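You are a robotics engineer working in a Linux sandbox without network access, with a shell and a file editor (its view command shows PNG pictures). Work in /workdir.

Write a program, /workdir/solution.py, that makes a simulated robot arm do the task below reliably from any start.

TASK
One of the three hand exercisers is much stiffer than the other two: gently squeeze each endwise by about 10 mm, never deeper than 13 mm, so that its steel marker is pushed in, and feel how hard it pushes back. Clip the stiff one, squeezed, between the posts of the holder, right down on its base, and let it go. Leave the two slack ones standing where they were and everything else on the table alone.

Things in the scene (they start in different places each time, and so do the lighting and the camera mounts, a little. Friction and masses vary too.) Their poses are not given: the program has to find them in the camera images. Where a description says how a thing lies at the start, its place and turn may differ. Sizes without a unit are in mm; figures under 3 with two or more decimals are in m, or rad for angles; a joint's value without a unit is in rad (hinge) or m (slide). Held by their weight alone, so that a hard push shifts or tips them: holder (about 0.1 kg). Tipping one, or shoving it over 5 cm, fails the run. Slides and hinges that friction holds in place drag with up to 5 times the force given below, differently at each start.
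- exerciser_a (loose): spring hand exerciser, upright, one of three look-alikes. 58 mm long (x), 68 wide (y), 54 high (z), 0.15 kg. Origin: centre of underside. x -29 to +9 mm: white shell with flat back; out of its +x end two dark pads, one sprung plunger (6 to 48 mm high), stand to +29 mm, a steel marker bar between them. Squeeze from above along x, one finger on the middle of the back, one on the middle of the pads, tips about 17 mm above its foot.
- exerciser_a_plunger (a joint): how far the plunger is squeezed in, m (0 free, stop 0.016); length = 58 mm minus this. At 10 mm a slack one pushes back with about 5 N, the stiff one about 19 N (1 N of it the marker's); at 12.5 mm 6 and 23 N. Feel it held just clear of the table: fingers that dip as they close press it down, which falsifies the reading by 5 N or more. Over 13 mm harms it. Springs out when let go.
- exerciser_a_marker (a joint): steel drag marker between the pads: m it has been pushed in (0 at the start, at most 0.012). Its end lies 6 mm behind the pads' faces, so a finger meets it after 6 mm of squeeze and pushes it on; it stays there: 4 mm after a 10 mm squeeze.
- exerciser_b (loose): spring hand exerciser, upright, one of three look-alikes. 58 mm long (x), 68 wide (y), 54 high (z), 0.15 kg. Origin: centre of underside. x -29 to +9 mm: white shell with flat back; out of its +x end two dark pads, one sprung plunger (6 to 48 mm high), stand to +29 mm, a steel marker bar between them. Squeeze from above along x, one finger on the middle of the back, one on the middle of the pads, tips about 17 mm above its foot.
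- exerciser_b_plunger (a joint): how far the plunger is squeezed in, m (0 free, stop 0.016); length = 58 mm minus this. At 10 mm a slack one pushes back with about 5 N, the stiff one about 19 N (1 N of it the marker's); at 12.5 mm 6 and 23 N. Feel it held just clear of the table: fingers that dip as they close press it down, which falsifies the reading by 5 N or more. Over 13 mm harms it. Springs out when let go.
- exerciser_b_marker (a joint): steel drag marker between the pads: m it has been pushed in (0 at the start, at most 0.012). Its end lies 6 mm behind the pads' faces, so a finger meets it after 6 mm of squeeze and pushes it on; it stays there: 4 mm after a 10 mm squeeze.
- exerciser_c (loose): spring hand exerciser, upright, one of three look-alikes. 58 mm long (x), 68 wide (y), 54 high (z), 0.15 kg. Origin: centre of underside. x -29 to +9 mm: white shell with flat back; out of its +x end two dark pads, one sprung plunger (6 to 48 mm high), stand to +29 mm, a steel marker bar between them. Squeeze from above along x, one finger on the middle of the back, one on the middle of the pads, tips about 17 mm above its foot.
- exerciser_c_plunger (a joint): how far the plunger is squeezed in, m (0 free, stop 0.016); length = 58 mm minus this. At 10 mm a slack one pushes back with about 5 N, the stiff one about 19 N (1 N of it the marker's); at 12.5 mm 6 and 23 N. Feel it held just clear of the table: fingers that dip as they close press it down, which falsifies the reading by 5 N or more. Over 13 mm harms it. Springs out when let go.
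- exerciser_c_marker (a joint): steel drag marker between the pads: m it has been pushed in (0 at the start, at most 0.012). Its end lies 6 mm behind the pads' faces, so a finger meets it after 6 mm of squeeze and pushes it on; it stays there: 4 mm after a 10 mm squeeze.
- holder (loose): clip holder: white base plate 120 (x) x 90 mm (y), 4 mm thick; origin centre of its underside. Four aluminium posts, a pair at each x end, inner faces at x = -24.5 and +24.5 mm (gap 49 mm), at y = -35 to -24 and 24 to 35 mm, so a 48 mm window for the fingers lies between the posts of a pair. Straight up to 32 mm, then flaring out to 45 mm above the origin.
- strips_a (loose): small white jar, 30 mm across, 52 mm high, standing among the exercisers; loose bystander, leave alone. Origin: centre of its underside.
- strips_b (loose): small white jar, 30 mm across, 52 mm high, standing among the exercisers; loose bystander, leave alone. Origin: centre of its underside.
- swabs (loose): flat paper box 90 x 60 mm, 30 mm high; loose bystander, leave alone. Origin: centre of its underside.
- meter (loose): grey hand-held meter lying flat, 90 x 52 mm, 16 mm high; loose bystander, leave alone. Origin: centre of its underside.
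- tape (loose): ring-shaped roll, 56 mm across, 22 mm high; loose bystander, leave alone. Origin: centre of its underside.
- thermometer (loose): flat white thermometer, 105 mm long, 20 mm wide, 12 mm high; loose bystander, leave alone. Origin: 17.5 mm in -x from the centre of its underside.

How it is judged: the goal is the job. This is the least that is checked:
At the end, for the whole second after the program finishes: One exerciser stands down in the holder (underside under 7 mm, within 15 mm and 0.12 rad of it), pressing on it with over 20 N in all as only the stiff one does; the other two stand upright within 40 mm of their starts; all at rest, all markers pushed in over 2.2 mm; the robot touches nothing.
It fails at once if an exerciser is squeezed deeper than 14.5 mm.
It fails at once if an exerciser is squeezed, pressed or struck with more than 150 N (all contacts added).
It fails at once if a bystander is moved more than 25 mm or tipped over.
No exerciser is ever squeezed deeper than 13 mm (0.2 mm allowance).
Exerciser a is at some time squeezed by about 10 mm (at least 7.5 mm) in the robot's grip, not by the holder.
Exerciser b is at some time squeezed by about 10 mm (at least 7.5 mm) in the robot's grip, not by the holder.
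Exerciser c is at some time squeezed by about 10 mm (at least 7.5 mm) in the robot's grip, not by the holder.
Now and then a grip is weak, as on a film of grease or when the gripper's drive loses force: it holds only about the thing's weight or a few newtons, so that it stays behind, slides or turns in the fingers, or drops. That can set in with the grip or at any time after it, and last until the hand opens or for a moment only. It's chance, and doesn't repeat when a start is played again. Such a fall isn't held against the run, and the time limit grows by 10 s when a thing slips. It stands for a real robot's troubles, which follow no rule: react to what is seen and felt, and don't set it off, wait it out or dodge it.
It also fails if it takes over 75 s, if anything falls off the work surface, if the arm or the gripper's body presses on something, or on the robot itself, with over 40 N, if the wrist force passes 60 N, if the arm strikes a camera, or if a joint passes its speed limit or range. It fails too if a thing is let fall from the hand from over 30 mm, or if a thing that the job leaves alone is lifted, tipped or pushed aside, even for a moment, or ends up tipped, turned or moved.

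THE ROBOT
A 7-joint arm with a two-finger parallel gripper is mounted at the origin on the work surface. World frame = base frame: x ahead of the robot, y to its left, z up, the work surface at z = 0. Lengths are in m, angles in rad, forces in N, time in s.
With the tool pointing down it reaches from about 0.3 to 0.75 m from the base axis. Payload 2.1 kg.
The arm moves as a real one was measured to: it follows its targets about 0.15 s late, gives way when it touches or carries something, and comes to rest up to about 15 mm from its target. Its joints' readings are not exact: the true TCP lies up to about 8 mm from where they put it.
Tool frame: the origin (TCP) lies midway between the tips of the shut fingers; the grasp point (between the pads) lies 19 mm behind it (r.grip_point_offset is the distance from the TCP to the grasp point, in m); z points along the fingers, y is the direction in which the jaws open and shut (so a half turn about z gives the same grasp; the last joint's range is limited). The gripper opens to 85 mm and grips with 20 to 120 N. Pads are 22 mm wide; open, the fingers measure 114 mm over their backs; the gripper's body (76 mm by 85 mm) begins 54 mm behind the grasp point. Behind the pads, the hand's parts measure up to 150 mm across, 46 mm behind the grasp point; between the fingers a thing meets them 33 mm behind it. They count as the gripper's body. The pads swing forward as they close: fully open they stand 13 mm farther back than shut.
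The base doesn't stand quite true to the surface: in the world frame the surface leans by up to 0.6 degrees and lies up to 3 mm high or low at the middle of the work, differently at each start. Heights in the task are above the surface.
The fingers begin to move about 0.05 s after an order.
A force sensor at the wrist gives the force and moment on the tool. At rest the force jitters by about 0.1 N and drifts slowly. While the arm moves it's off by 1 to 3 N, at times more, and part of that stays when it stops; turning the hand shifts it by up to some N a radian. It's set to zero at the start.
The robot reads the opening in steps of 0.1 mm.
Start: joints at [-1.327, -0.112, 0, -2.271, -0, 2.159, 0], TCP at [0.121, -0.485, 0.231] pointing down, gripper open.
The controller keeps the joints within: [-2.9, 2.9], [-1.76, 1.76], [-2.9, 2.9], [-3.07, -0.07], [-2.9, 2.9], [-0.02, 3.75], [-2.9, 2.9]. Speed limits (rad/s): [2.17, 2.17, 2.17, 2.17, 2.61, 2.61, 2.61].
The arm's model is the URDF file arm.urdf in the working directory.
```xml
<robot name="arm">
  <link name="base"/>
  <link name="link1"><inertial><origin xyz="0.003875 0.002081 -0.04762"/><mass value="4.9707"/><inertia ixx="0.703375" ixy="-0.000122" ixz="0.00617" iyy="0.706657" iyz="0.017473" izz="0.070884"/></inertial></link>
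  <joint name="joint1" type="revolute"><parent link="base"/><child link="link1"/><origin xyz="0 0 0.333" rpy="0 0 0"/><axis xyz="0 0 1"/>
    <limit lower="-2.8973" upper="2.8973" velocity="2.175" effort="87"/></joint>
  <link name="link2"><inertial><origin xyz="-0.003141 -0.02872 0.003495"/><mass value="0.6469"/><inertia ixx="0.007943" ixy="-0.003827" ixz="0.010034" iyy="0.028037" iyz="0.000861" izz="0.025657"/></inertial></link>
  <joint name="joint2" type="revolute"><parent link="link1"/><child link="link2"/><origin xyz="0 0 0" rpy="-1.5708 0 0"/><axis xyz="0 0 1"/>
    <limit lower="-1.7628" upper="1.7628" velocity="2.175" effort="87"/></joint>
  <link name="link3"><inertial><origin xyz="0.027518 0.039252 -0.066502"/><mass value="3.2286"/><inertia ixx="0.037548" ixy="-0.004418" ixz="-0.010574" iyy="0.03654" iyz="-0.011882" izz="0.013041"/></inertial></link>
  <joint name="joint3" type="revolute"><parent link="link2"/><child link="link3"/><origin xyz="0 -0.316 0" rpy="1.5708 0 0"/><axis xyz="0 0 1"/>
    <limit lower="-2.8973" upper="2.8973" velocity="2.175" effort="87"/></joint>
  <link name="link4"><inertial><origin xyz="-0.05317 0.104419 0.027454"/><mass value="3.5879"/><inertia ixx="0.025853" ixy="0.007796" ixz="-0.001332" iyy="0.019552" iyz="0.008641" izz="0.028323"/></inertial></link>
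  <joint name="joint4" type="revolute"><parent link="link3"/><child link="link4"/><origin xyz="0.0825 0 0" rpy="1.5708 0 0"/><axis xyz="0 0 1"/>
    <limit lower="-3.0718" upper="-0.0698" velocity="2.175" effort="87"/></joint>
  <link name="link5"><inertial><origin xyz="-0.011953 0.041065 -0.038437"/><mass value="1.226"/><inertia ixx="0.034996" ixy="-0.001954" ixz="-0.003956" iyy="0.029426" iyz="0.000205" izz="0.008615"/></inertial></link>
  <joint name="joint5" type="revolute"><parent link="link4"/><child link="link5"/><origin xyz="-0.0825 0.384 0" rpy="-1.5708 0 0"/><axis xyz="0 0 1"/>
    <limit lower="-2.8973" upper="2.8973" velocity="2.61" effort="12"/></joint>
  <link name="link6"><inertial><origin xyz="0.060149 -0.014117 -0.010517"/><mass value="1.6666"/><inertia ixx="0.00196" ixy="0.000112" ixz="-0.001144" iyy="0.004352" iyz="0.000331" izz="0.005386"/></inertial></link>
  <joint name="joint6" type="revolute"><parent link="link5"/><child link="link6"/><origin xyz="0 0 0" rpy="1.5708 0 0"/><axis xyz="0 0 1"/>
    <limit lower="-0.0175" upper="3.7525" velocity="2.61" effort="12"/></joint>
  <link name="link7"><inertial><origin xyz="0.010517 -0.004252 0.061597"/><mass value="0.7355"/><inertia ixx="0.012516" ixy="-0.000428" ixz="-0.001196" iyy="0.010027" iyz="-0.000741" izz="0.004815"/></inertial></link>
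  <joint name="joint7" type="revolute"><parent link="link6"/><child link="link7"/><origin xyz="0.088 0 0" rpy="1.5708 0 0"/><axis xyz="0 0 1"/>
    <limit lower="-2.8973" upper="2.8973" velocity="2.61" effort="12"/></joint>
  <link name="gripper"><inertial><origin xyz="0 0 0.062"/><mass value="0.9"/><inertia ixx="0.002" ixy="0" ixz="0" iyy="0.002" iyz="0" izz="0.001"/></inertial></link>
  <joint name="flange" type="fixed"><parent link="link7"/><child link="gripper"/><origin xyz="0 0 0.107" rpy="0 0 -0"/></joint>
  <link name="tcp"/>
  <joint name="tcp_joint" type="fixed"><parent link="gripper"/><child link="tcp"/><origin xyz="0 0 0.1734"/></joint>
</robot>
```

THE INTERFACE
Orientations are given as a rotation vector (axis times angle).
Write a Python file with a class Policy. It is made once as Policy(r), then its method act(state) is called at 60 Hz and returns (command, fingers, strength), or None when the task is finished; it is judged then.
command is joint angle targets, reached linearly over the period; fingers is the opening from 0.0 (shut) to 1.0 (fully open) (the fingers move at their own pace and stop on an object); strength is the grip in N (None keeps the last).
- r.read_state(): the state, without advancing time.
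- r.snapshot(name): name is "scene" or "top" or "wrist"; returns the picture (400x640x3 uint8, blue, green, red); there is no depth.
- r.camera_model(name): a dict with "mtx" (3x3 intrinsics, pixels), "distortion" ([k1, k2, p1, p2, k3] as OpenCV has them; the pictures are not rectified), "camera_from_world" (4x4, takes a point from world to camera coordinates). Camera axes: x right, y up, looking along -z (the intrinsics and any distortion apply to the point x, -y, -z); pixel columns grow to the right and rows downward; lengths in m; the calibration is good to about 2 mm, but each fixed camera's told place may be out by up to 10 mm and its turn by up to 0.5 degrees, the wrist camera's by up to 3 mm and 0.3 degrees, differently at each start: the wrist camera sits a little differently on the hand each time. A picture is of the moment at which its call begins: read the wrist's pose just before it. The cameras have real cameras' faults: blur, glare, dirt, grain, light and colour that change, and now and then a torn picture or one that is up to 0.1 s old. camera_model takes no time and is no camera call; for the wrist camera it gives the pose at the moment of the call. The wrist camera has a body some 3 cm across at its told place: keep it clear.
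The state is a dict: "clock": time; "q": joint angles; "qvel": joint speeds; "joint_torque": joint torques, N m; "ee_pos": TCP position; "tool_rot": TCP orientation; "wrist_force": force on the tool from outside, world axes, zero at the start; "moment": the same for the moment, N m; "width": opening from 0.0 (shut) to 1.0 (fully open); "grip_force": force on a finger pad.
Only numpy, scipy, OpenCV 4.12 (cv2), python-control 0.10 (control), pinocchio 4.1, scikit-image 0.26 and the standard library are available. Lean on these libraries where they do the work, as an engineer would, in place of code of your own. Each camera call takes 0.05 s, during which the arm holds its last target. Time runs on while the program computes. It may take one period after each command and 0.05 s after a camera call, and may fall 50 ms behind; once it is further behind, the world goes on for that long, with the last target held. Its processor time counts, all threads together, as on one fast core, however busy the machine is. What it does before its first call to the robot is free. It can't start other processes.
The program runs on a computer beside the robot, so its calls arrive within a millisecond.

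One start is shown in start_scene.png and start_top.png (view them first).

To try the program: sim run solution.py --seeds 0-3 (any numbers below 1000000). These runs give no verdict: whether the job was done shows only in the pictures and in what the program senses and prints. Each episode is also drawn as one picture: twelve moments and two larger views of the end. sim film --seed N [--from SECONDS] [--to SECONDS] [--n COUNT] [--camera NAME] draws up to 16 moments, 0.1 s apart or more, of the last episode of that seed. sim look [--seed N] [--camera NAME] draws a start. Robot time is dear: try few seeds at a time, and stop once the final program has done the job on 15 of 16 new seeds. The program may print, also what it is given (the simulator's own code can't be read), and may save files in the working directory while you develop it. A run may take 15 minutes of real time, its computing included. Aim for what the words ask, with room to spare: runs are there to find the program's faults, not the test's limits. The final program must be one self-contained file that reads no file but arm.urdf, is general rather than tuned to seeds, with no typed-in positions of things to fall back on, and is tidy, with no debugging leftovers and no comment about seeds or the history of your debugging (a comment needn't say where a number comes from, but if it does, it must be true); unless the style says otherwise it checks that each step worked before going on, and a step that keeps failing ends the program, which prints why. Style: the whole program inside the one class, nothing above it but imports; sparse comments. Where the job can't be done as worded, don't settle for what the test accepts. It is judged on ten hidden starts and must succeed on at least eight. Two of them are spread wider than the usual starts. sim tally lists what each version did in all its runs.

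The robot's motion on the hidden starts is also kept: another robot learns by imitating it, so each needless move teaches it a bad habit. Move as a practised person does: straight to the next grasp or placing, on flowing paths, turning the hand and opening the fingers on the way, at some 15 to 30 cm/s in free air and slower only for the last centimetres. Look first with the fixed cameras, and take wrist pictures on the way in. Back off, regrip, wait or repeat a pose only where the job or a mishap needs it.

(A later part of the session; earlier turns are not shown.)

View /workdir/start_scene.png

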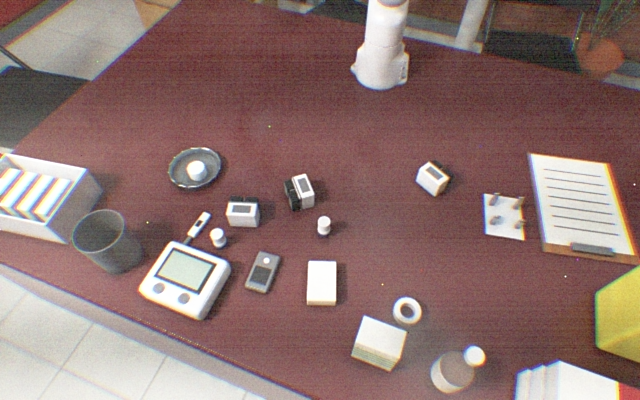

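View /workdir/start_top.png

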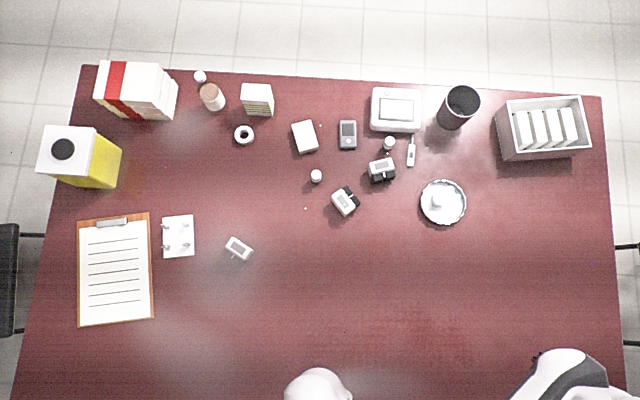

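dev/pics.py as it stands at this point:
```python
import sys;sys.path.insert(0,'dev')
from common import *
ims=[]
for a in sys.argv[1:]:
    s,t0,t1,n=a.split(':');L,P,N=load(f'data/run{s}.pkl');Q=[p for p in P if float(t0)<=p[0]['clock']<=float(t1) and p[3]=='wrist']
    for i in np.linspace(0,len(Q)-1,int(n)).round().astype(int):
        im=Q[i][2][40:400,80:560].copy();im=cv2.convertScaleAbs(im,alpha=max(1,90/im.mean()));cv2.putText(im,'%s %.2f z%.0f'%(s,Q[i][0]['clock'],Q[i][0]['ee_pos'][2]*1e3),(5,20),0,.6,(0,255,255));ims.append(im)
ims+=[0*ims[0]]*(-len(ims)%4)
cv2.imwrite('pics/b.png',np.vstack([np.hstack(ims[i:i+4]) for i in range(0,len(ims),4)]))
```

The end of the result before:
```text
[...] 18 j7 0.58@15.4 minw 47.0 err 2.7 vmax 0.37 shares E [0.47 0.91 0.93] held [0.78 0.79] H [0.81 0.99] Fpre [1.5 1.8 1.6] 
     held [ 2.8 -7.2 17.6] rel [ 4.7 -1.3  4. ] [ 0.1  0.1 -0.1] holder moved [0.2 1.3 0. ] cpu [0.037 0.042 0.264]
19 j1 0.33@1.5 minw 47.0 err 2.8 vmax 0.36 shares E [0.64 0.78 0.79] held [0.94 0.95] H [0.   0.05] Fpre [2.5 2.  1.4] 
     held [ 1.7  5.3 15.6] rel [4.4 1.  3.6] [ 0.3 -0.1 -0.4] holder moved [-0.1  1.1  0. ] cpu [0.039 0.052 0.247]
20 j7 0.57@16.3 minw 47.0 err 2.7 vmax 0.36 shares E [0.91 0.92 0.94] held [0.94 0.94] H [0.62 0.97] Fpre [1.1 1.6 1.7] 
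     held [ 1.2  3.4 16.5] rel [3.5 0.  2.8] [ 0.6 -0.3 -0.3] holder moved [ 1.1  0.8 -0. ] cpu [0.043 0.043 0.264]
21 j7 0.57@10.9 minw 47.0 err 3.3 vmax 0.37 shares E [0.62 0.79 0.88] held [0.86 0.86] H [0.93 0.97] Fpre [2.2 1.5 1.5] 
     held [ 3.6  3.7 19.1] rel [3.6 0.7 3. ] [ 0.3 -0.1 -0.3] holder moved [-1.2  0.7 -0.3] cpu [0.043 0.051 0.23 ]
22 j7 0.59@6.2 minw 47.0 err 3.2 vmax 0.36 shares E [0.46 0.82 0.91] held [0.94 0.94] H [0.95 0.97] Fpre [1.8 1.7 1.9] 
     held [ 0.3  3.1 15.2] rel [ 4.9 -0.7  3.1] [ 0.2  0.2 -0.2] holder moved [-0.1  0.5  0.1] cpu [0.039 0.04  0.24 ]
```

```bash
cd /workdir; python3 dev/show.py 19 f 16 99 | grep ' H ';  python3 dev/show.py 8 lf 7.5 16 9; python3 dev/pics.py 8:7.5:23:16
```

View /workdir/pics/b.png

```text
16.88 H      0.00 [ 611.  -371.5    0. ] [ 0.  -0.   7.4] hand [ 579. -274.   87.]
17.08 H      0.05 [ 546.2 -343.3    0.5] [ 0.  -0.  13.2] hand [ 578. -309.   87.]
17.28 H      0.39 [ 545.6 -356.7    1.5] [-0.  -0.   7.5] hand [ 578. -328.   87.]
17.48 H      0.99 [ 574.  -353.3    1.5] [-0.   0.   6.8] hand [ 577. -337.   87.]
17.68 H      0.99 [ 574.  -353.3    1.6] [-0.   0.   6.9] hand [ 577. -338.   87.]
17.88 H      0.99 [ 573.9 -353.4    1.5] [-0.   0.   6.9] hand [ 577. -338.   87.]
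18.17 H      1.00 [ 573.9 -353.     1.4] [0.  0.  6.9] hand [ 574. -351.   88.]
18.37 H      0.99 [ 573.9 -353.     1.5] [-0.  0.  7.] hand [ 573. -351.   84.]
19.95 H      1.00 [ 573.8 -351.9    1.5] [   0.    -0.  -172.8] hand [ 574. -352.   20.]
7.51 [  560.  -323.    57. -1449.    -8.] [-0.6 -0.1 -1.8  3.   2.8 -0.2] w 66.0 66.0 g 0.2 [-0.3  1.   0.2]
7.71 [  560.  -323.    57. -1449.    -8.] [-0.6 -0.1 -1.7  2.9  2.6 -0.2] w 66.0 66.0 g 0.2 [0.1 0.9 0.1]
7.91 [  560.  -323.    57. -1449.    -8.] [-0.5 -0.1 -1.5  2.8  2.4 -0.1] w 76.0 74.1 g 0.1 [-0.   0.8  0. ]
8.06 [  560.  -323.    57. -1449.    -8.] [-0.4 -0.1 -1.   2.6  2.1  0.1] w 76.0 76.0 g 0.2 [0.2 0.9 0. ]
8.21 [  560.  -323.    64. -1449.    -7.] [-0.4 -0.1  2.6  2.1  2.1  0. ] w 76.0 76.0 g 0.2 [-0.8 -0.4 -1.6]
8.36 [  560.  -323.    82. -1449.    -6.] [-1.2  0.3  1.7  0.3  1.5 -0.1] w 76.0 76.0 g 0.0 [-0.4  1.4 -1.4]
8.51 [  560.  -323.   109. -1449.    -4.] [-0.8 -0.  -0.5 -2.   1.  -0.4] w 76.0 76.0 g 0.0 [-1.   1.3 -0.2]
8.66 [  560.  -323.   137. -1449.    -2.] [ 0.1 -0.6 -0.3 -4.   1.2 -0.7] w 76.0 76.0 g 0.0 [-0.8  1.2 -0. ]
8.81 [  560.  -323.   158. -1449.    -1.] [ 0.1 -0.8 -0.2 -5.3  1.8 -1. ] w 76.0 76.0 g 0.0 [0.3 1.7 0.6]
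8.96 [  560.  -323.   169. -1449.    -0.] [ 0.  -0.8  0.1 -5.7  2.5 -1.1] w 76.0 76.0 g 0.0 [0.6 0.2 0.7]
9.21 [  560.  -323.   170. -1449.     0.] [-0.1 -0.7  0.4 -5.5  2.9 -1.2] w 76.0 76.0 g 0.0 [ 0.   0.3 -0.1]
9.41 [  560.  -324.   167. -1451.     0.] [ 0.3 -1.  -1.1 -6.2  1.8 -0.2] w 76.0 76.0 g 0.0 [0.2 0.6 1.4]
9.61 [  561.  -325.   138. -1468.     0.] [ 0.6 -1.4 -0.6 -5.5  1.4  3.1] w 76.0 76.0 g 0.0 [-0.6  0.6  1. ]
9.81 [  561.  -325.   117. -1481.     0.] [-0.6 -0.7  0.5 -3.7  1.6  2.3] w 76.0 76.0 g 0.0 [ 0.2  0.1 -0.3]
9.96 [  562.  -325.   116. -1480.     0.] [-0.3 -0.4  0.3 -3.2  0.6  2.5] w 76.0 76.0 g 0.0 [-0.1  0.7  0.6]
10.11 [  562.  -324.   110. -1473.     0.] [ 0.3 -0.1 -0.7 -2.5 -0.5  3.5] w 76.0 76.0 g 0.0 [-1.1  1.2  1. ]
10.31 [  562.  -323.    89. -1471.     0.] [ 0.5 -0.2  0.  -1.2 -0.5  2.9] w 76.0 76.0 g 0.0 [0.2 1.3 0.3]
10.51 [  562.  -323.    63. -1470.     0.] [ 0.1  0.4 -0.2 -0.3  0.1  3.3] w 76.0 76.0 g 0.0 [-0.6  0.9 -0.7]
10.66 [  562.  -323.    50. -1470.     0.] [0.  0.6 0.3 0.1 0.3 3.3] w 76.0 76.0 g 0.0 [-0.6  1.1  0. ]
10.81 [  563.  -323.    47. -1470.     0.] [ 0.2 -0.2  0.2 -0.1 -0.1  0.5] w 70.2 75.2 g 0.0 [-0.7  0.8 -0.2]
10.96 [  563.  -323.    47. -1471.     0.] [ 0.1 -0.4  0.   0.1  0.1 -0.5] w 61.1 64.9 g 7.2 [-0.7  0.6 -1.7]
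11.11 [  563.  -323.    47. -1471.     0.] [ 0.1 -0.4  0.2  0.  -0.1 -0.5] w 56.9 59.3 g 16.6 [-0.5  0.4 -2. ]
11.26 [  563.  -323.    48. -1471.     0.] [ 0.1 -0.4  0.7  0.  -0.1 -0.5] w 52.7 55.2 g 27.6 [-0.2  0.8 -1.8]
11.41 [  563.  -323.    51. -1471.     0.] [-0.2 -0.2  2.7  0.7  1.  -0.5] w 48.5 51.2 g 35.1 [-0.2  0.7 -2.3]
11.56 [  563.  -323.    54. -1471.     0.] [-0.4 -0.1  1.9  1.1  1.8 -0.5] w 48.0 51.1 g 36.6 [ 0.2  0.5 -1.9]
11.71 [  563.  -323.    55. -1471.     0.] [-0.7  0.1  0.4  1.6  2.6 -0.5] w 48.0 51.1 g 36.6 [-0.2  0.4 -1.5]
11.86 [  563.  -323.    55. -1471.     0.] [-0.7  0.1  0.4  1.6  2.6 -0.5] w 48.0 51.1 g 36.6 [-0.2  0.3 -1.8]
12.06 [  563.  -323.    55. -1471.     0.] [-0.7  0.1  0.4  1.6  2.6 -0.5] w 51.3 51.1 g 36.6 [-0.2  0.2 -2.1]
12.21 [  563.  -323.    55. -1471.     0.] [-0.7  0.1  0.4  1.6  2.7 -0.5] w 57.3 54.5 g 21.3 [-0.2  0.5 -1.7]
12.36 [  563.  -323.    55. -1471.     0.] [-0.7  0.1  0.4  1.6  2.7 -0.5] w 76.0 61.4 g 9.7 [-0.6  0.7 -2.1]
12.56 [  563.  -323.    55. -1471.     0.] [-1.3  0.5 -0.3  2.5  3.9 -0.5] w 76.0 76.0 g 0.0 [-0.5  0.7 -0. ]
12.71 [  562.  -323.    53. -1472.     0.] [-1.4  0.6 -1.9  2.2  3.4 -1.8] w 76.0 76.0 g 0.0 [-0.3  0.5 -0.1]
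12.86 [  562.  -323.    50. -1475.     0.] [ 0.1  0.1 -2.3 -0.3 -1.1 -3.1] w 76.0 76.0 g 0.0 [-0.1  0.1 -0.1]
13.01 [  562.  -323.    50. -1475.     0.] [ 0.5 -0.1 -1.7 -1.2 -2.6 -3.5] w 72.5 76.0 g 0.0 [-0.1  0.4  0.1]
13.16 [  562.  -323.    50. -1475.     0.] [ 0.5 -0.1 -1.7 -1.2 -2.6 -3.5] w 62.0 67.2 g 3.9 [0.9 0.7 1.8]
13.31 [  562.  -323.    50. -1475.     0.] [ 0.   0.2 -2.2 -0.7 -1.7 -3.5] w 57.8 60.2 g 14.2 [1.2 1.1 3.6]
13.46 [  562.  -323.    50. -1475.     0.] [-0.1  0.2 -2.  -0.5 -1.5 -3.5] w 53.6 56.1 g 20.6 [0.8 0.9 2.9]
13.61 [  562.  -323.    52. -1475.     0.] [-0.7  0.5 -1.1  0.5  0.4 -3.5] w 49.4 52.1 g 21.8 [0.6 1.  0.2]
13.76 [  562.  -323.    56. -1475.     0.] [-0.3  0.7 -0.1  0.3 -0.5 -3.2] w 48.0 48.5 g 20.1 [-1.9  1.1  5.5]
13.91 [  562.  -323.    58. -1475.     0.] [ 0.4  0.7 -1.2 -0.5 -2.4 -2.7] w 48.0 48.4 g 15.6 [-1.   0.7  4.4]
14.11 [  562.  -323.    58. -1475.     0.] [ 0.4  0.7 -1.1 -0.5 -2.4 -2.7] w 46.7 48.4 g 15.6 [-1.2  0.8  4. ]
14.26 [  562.  -323.    58. -1475.     0.] [ 0.3  0.7 -0.7 -0.3 -2.2 -2.8] w 46.7 47.2 g 18.0 [0.8 0.7 1.9]
14.46 [  562.  -323.    70. -1475.     0.] [ 0.3  0.7  6.2 -0.3 -2.1 -2.8] w 46.7 47.0 g 8.5 [-1.   0.8 -0.3]
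14.61 [  562.  -323.    79. -1475.     0.] [ 0.4  0.6  3.8  0.2 -1.2 -2.8] w 46.7 46.7 g 0.0 [-0.1  1.1  1.2]
14.81 [  562.  -323.    80. -1475.     0.] [ 0.1  0.8  2.2  0.9  0.1 -2.8] w 46.7 46.7 g 0.0 [-0.2  0.8 -0.6]
15.01 [  562.  -323.    80. -1475.     0.] [ 0.   0.7  2.1  1.   0.2 -2.4] w 76.0 46.7 g 0.0 [-0.4  0.4 -0.2]
15.16 [  562.  -323.    80. -1475.     0.] [-0.2  0.7  1.7  1.3  0.7 -2. ] w 76.0 66.9 g 0.0 [-0.2  0.6 -0.3]
15.31 [  562.  -323.    82. -1475.     0.] [ 0.1  0.3  0.2  0.8  0.  -1.5] w 76.0 76.0 g 0.0 [-0.7  1.2 -1.5]
15.46 [  562.  -323.    92. -1475.     0.] [ 0.7 -0.1 -0.8  0.7 -0.1 -0.9] w 76.0 76.0 g 0.0 [-0.7  0.6 -0.3]
15.61 [  562.  -323.   111. -1475.     0.] [ 1.  -0.3 -0.3  0.4 -0.7 -0.5] w 76.0 76.0 g 0.0 [-0.2  1.5 -0.7]
15.76 [  562.  -323.   134. -1475.     0.] [ 0.8 -0.3 -0.5  0.2 -0.8 -0.2] w 76.0 76.0 g 0.0 [ 1.  -0.7 -1.3]
15.91 [  562.  -323.   154. -1475.     0.] [ 0.9 -0.3 -0.5  0.1 -1.  -0.1] w 76.0 76.0 g 0.0 [0.6 0.3 0.4]
7.53 E held 0.30 [-7.4  5.3  6.1] [-179.     0.    90.1] hand [ 560. -323.   59.]
7.53 E held 0.41 [ 0.1  3.6 23.6] [-178.2    0.    89.8] hand [ 560. -323.   59.]
7.53 E held 0.40 [ 3.5  3.3 26.3] [-176.5    0.    90. ] hand [ 560. -323.   59.]
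7.53 E held 0.24 [ 3.   1.6 44.5] [178.5   0.   89.7] hand [ 560. -323.   59.]
7.74 E held 0.29 [-6.7  5.3  6.1] [-178.2    0.    90.1] hand [ 560. -323.   59.]
7.74 E held 0.40 [ 0.8  3.6 23.7] [-177.7    0.    89.8] hand [ 560. -323.   59.]
7.74 E held 0.41 [ 3.9  3.3 26.1] [-176.2    0.    90. ] hand [ 560. -323.   59.]
7.74 E held 0.22 [ 3.2  1.6 44.6] [178.6   0.   89.6] hand [ 560. -323.   59.]
9.11 E      0.93 [ 553.  -330.2   29.7] [   4.9  -19.1 -175.1] hand [ 560. -323.  170.]
9.11 E      0.95 [ 551.  -328.3   33.2] [   3.6  -20.9 -174.8] hand [ 560. -323.  170.]
9.11 E      0.93 [ 551.6 -329.3   31.8] [   4.3  -20.6 -175.1] hand [ 560. -323.  170.]
9.53 E      0.93 [ 551.6 -327.8   33.7] [   3.7  -20.3 -174.9] hand [ 559. -323.  154.]
9.53 E      0.94 [ 549.9 -326.4   36.2] [   2.5  -21.8 -174.3] hand [ 559. -323.  154.]
9.53 E      0.94 [ 550.6 -327.3   34.8] [   3.4  -21.2 -174.8] hand [ 559. -323.  154.]
9.72 E      0.91 [ 552.4 -327.    33.7] [   3.3  -20.1 -174.5] hand [ 562. -324.  121.]
9.72 E      0.91 [ 551.3 -325.7   35.7] [   2.4  -21.  -174.3] hand [ 562. -324.  121.]
9.72 E      0.91 [ 551.7 -326.2   35. ] [   2.7  -20.7 -174.4] hand [ 562. -324.  121.]
10.16 E      0.43 [ 563.3 -314.6   38.7] [  -3.2    3.4 -172.9] hand [ 562. -323.  107.]
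10.16 E      0.47 [ 543.7 -323.5   40.2] [   0.1  -19.  -172.9] hand [ 562. -323.  107.]
10.16 E      0.90 [ 551.5 -325.3   35.3] [   2.3  -20.8 -174.2] hand [ 562. -323.  107.]
10.44 E      0.43 [ 564.2 -314.    37.1] [  -2.8    3.7 -172.6] hand [ 562. -324.   71.]
10.44 E      0.47 [ 544.3 -323.2   39.9] [   0.4  -19.1 -172.8] hand [ 562. -324.   71.]
10.44 E      0.91 [ 552.7 -325.    35. ] [   2.6  -20.2 -174.3] hand [ 562. -324.   71.]
11.94 E held 0.38 [-11.3   6.8   9.7] [177.2  -0.   89. ] hand [ 564. -323.   55.]
11.94 E held 0.35 [-13.5   7.    8.9] [176.   -0.1  88.6] hand [ 564. -323.   55.]
11.94 E held 0.35 [-7.2  8.1 17.5] [177.4  -0.   88.5] hand [ 564. -323.   55.]
11.94 E held 0.34 [-1.1  7.4 33.4] [-175.8    0.    89.2] hand [ 564. -323.   55.]
12.38 E      0.30 [ 565.4 -319.2   47.5] [   5.2    5.6 -174.8] hand [ 564. -323.   55.]
12.38 E      0.90 [ 552.3 -324.2   38.3] [   2.   -17.7 -174.4] hand [ 564. -323.   55.]
12.38 E      0.90 [ 552.9 -324.9   37.5] [   2.5  -17.2 -174.5] hand [ 564. -323.   55.]
14.03 E held 0.03 [ 0.3  2.6 15.8] [-179.7    0.    89.9] hand [ 561. -323.   59.]
14.03 E held 0.03 [ 0.1  4.5 23.4] [-179.9    0.    90. ] hand [ 561. -323.   59.]
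14.03 E held 0.02 [-0.3  4.4 32.3] [179.9   0.   90. ] hand [ 561. -323.   59.]
14.03 E held 0.08 [-1.6  4.9 38.8] [-179.5    0.    89.9] hand [ 561. -323.   59.]
14.39 E held 0.04 [ 1.6  3.6 16.1] [-178.3    0.    89.6] hand [ 561. -323.   61.]
14.39 E held 0.04 [-1.1  4.9 23.3] [179.9  -0.   90. ] hand [ 561. -323.   61.]
14.39 E held 0.05 [-5.4  7.6 25.2] [-179.    -0.    89.9] hand [ 561. -323.   61.]
14.39 E held 0.06 [-1.5  4.2 40.2] [-179.2    0.    89.9] hand [ 561. -323.   61.]
14.39 H      1.00 [ 557.9 -324.7    3.4] [-0.1  0.1  6. ] hand [ 561. -323.   61.]
14.69 E held 0.05 [ 1.3  4.1 14.9] [-179.2    0.    89.8] hand [ 561. -323.   77.]
14.69 E held 0.03 [-0.6  4.8 23.8] [-180.    0.   90.] hand [ 561. -323.   77.]
14.69 E held 0.03 [ 3.1  5.5 30.8] [179.9   0.   90. ] hand [ 561. -323.   77.]
14.69 E held 0.05 [-0.5  7.  40.4] [179.9   0.   90. ] hand [ 561. -323.   77.]
14.91 E held 0.03 [ 1.   4.  15.2] [-178.9    0.    89.7] hand [ 562. -324.   78.]
14.91 E held 0.04 [-0.7  5.2 24. ] [-180.   -0.   90.] hand [ 562. -324.   78.]
14.91 E held 0.03 [ 2.   6.9 30.1] [179.7  -0.   90. ] hand [ 562. -324.   78.]
14.91 E held 0.05 [-1.4  4.4 40.3] [179.8   0.   90. ] hand [ 562. -324.   78.]
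cpu [0.3728 0.2985 0.2477 0.0755 0.0679 0.057  0.0563 0.0511] 0.0
```

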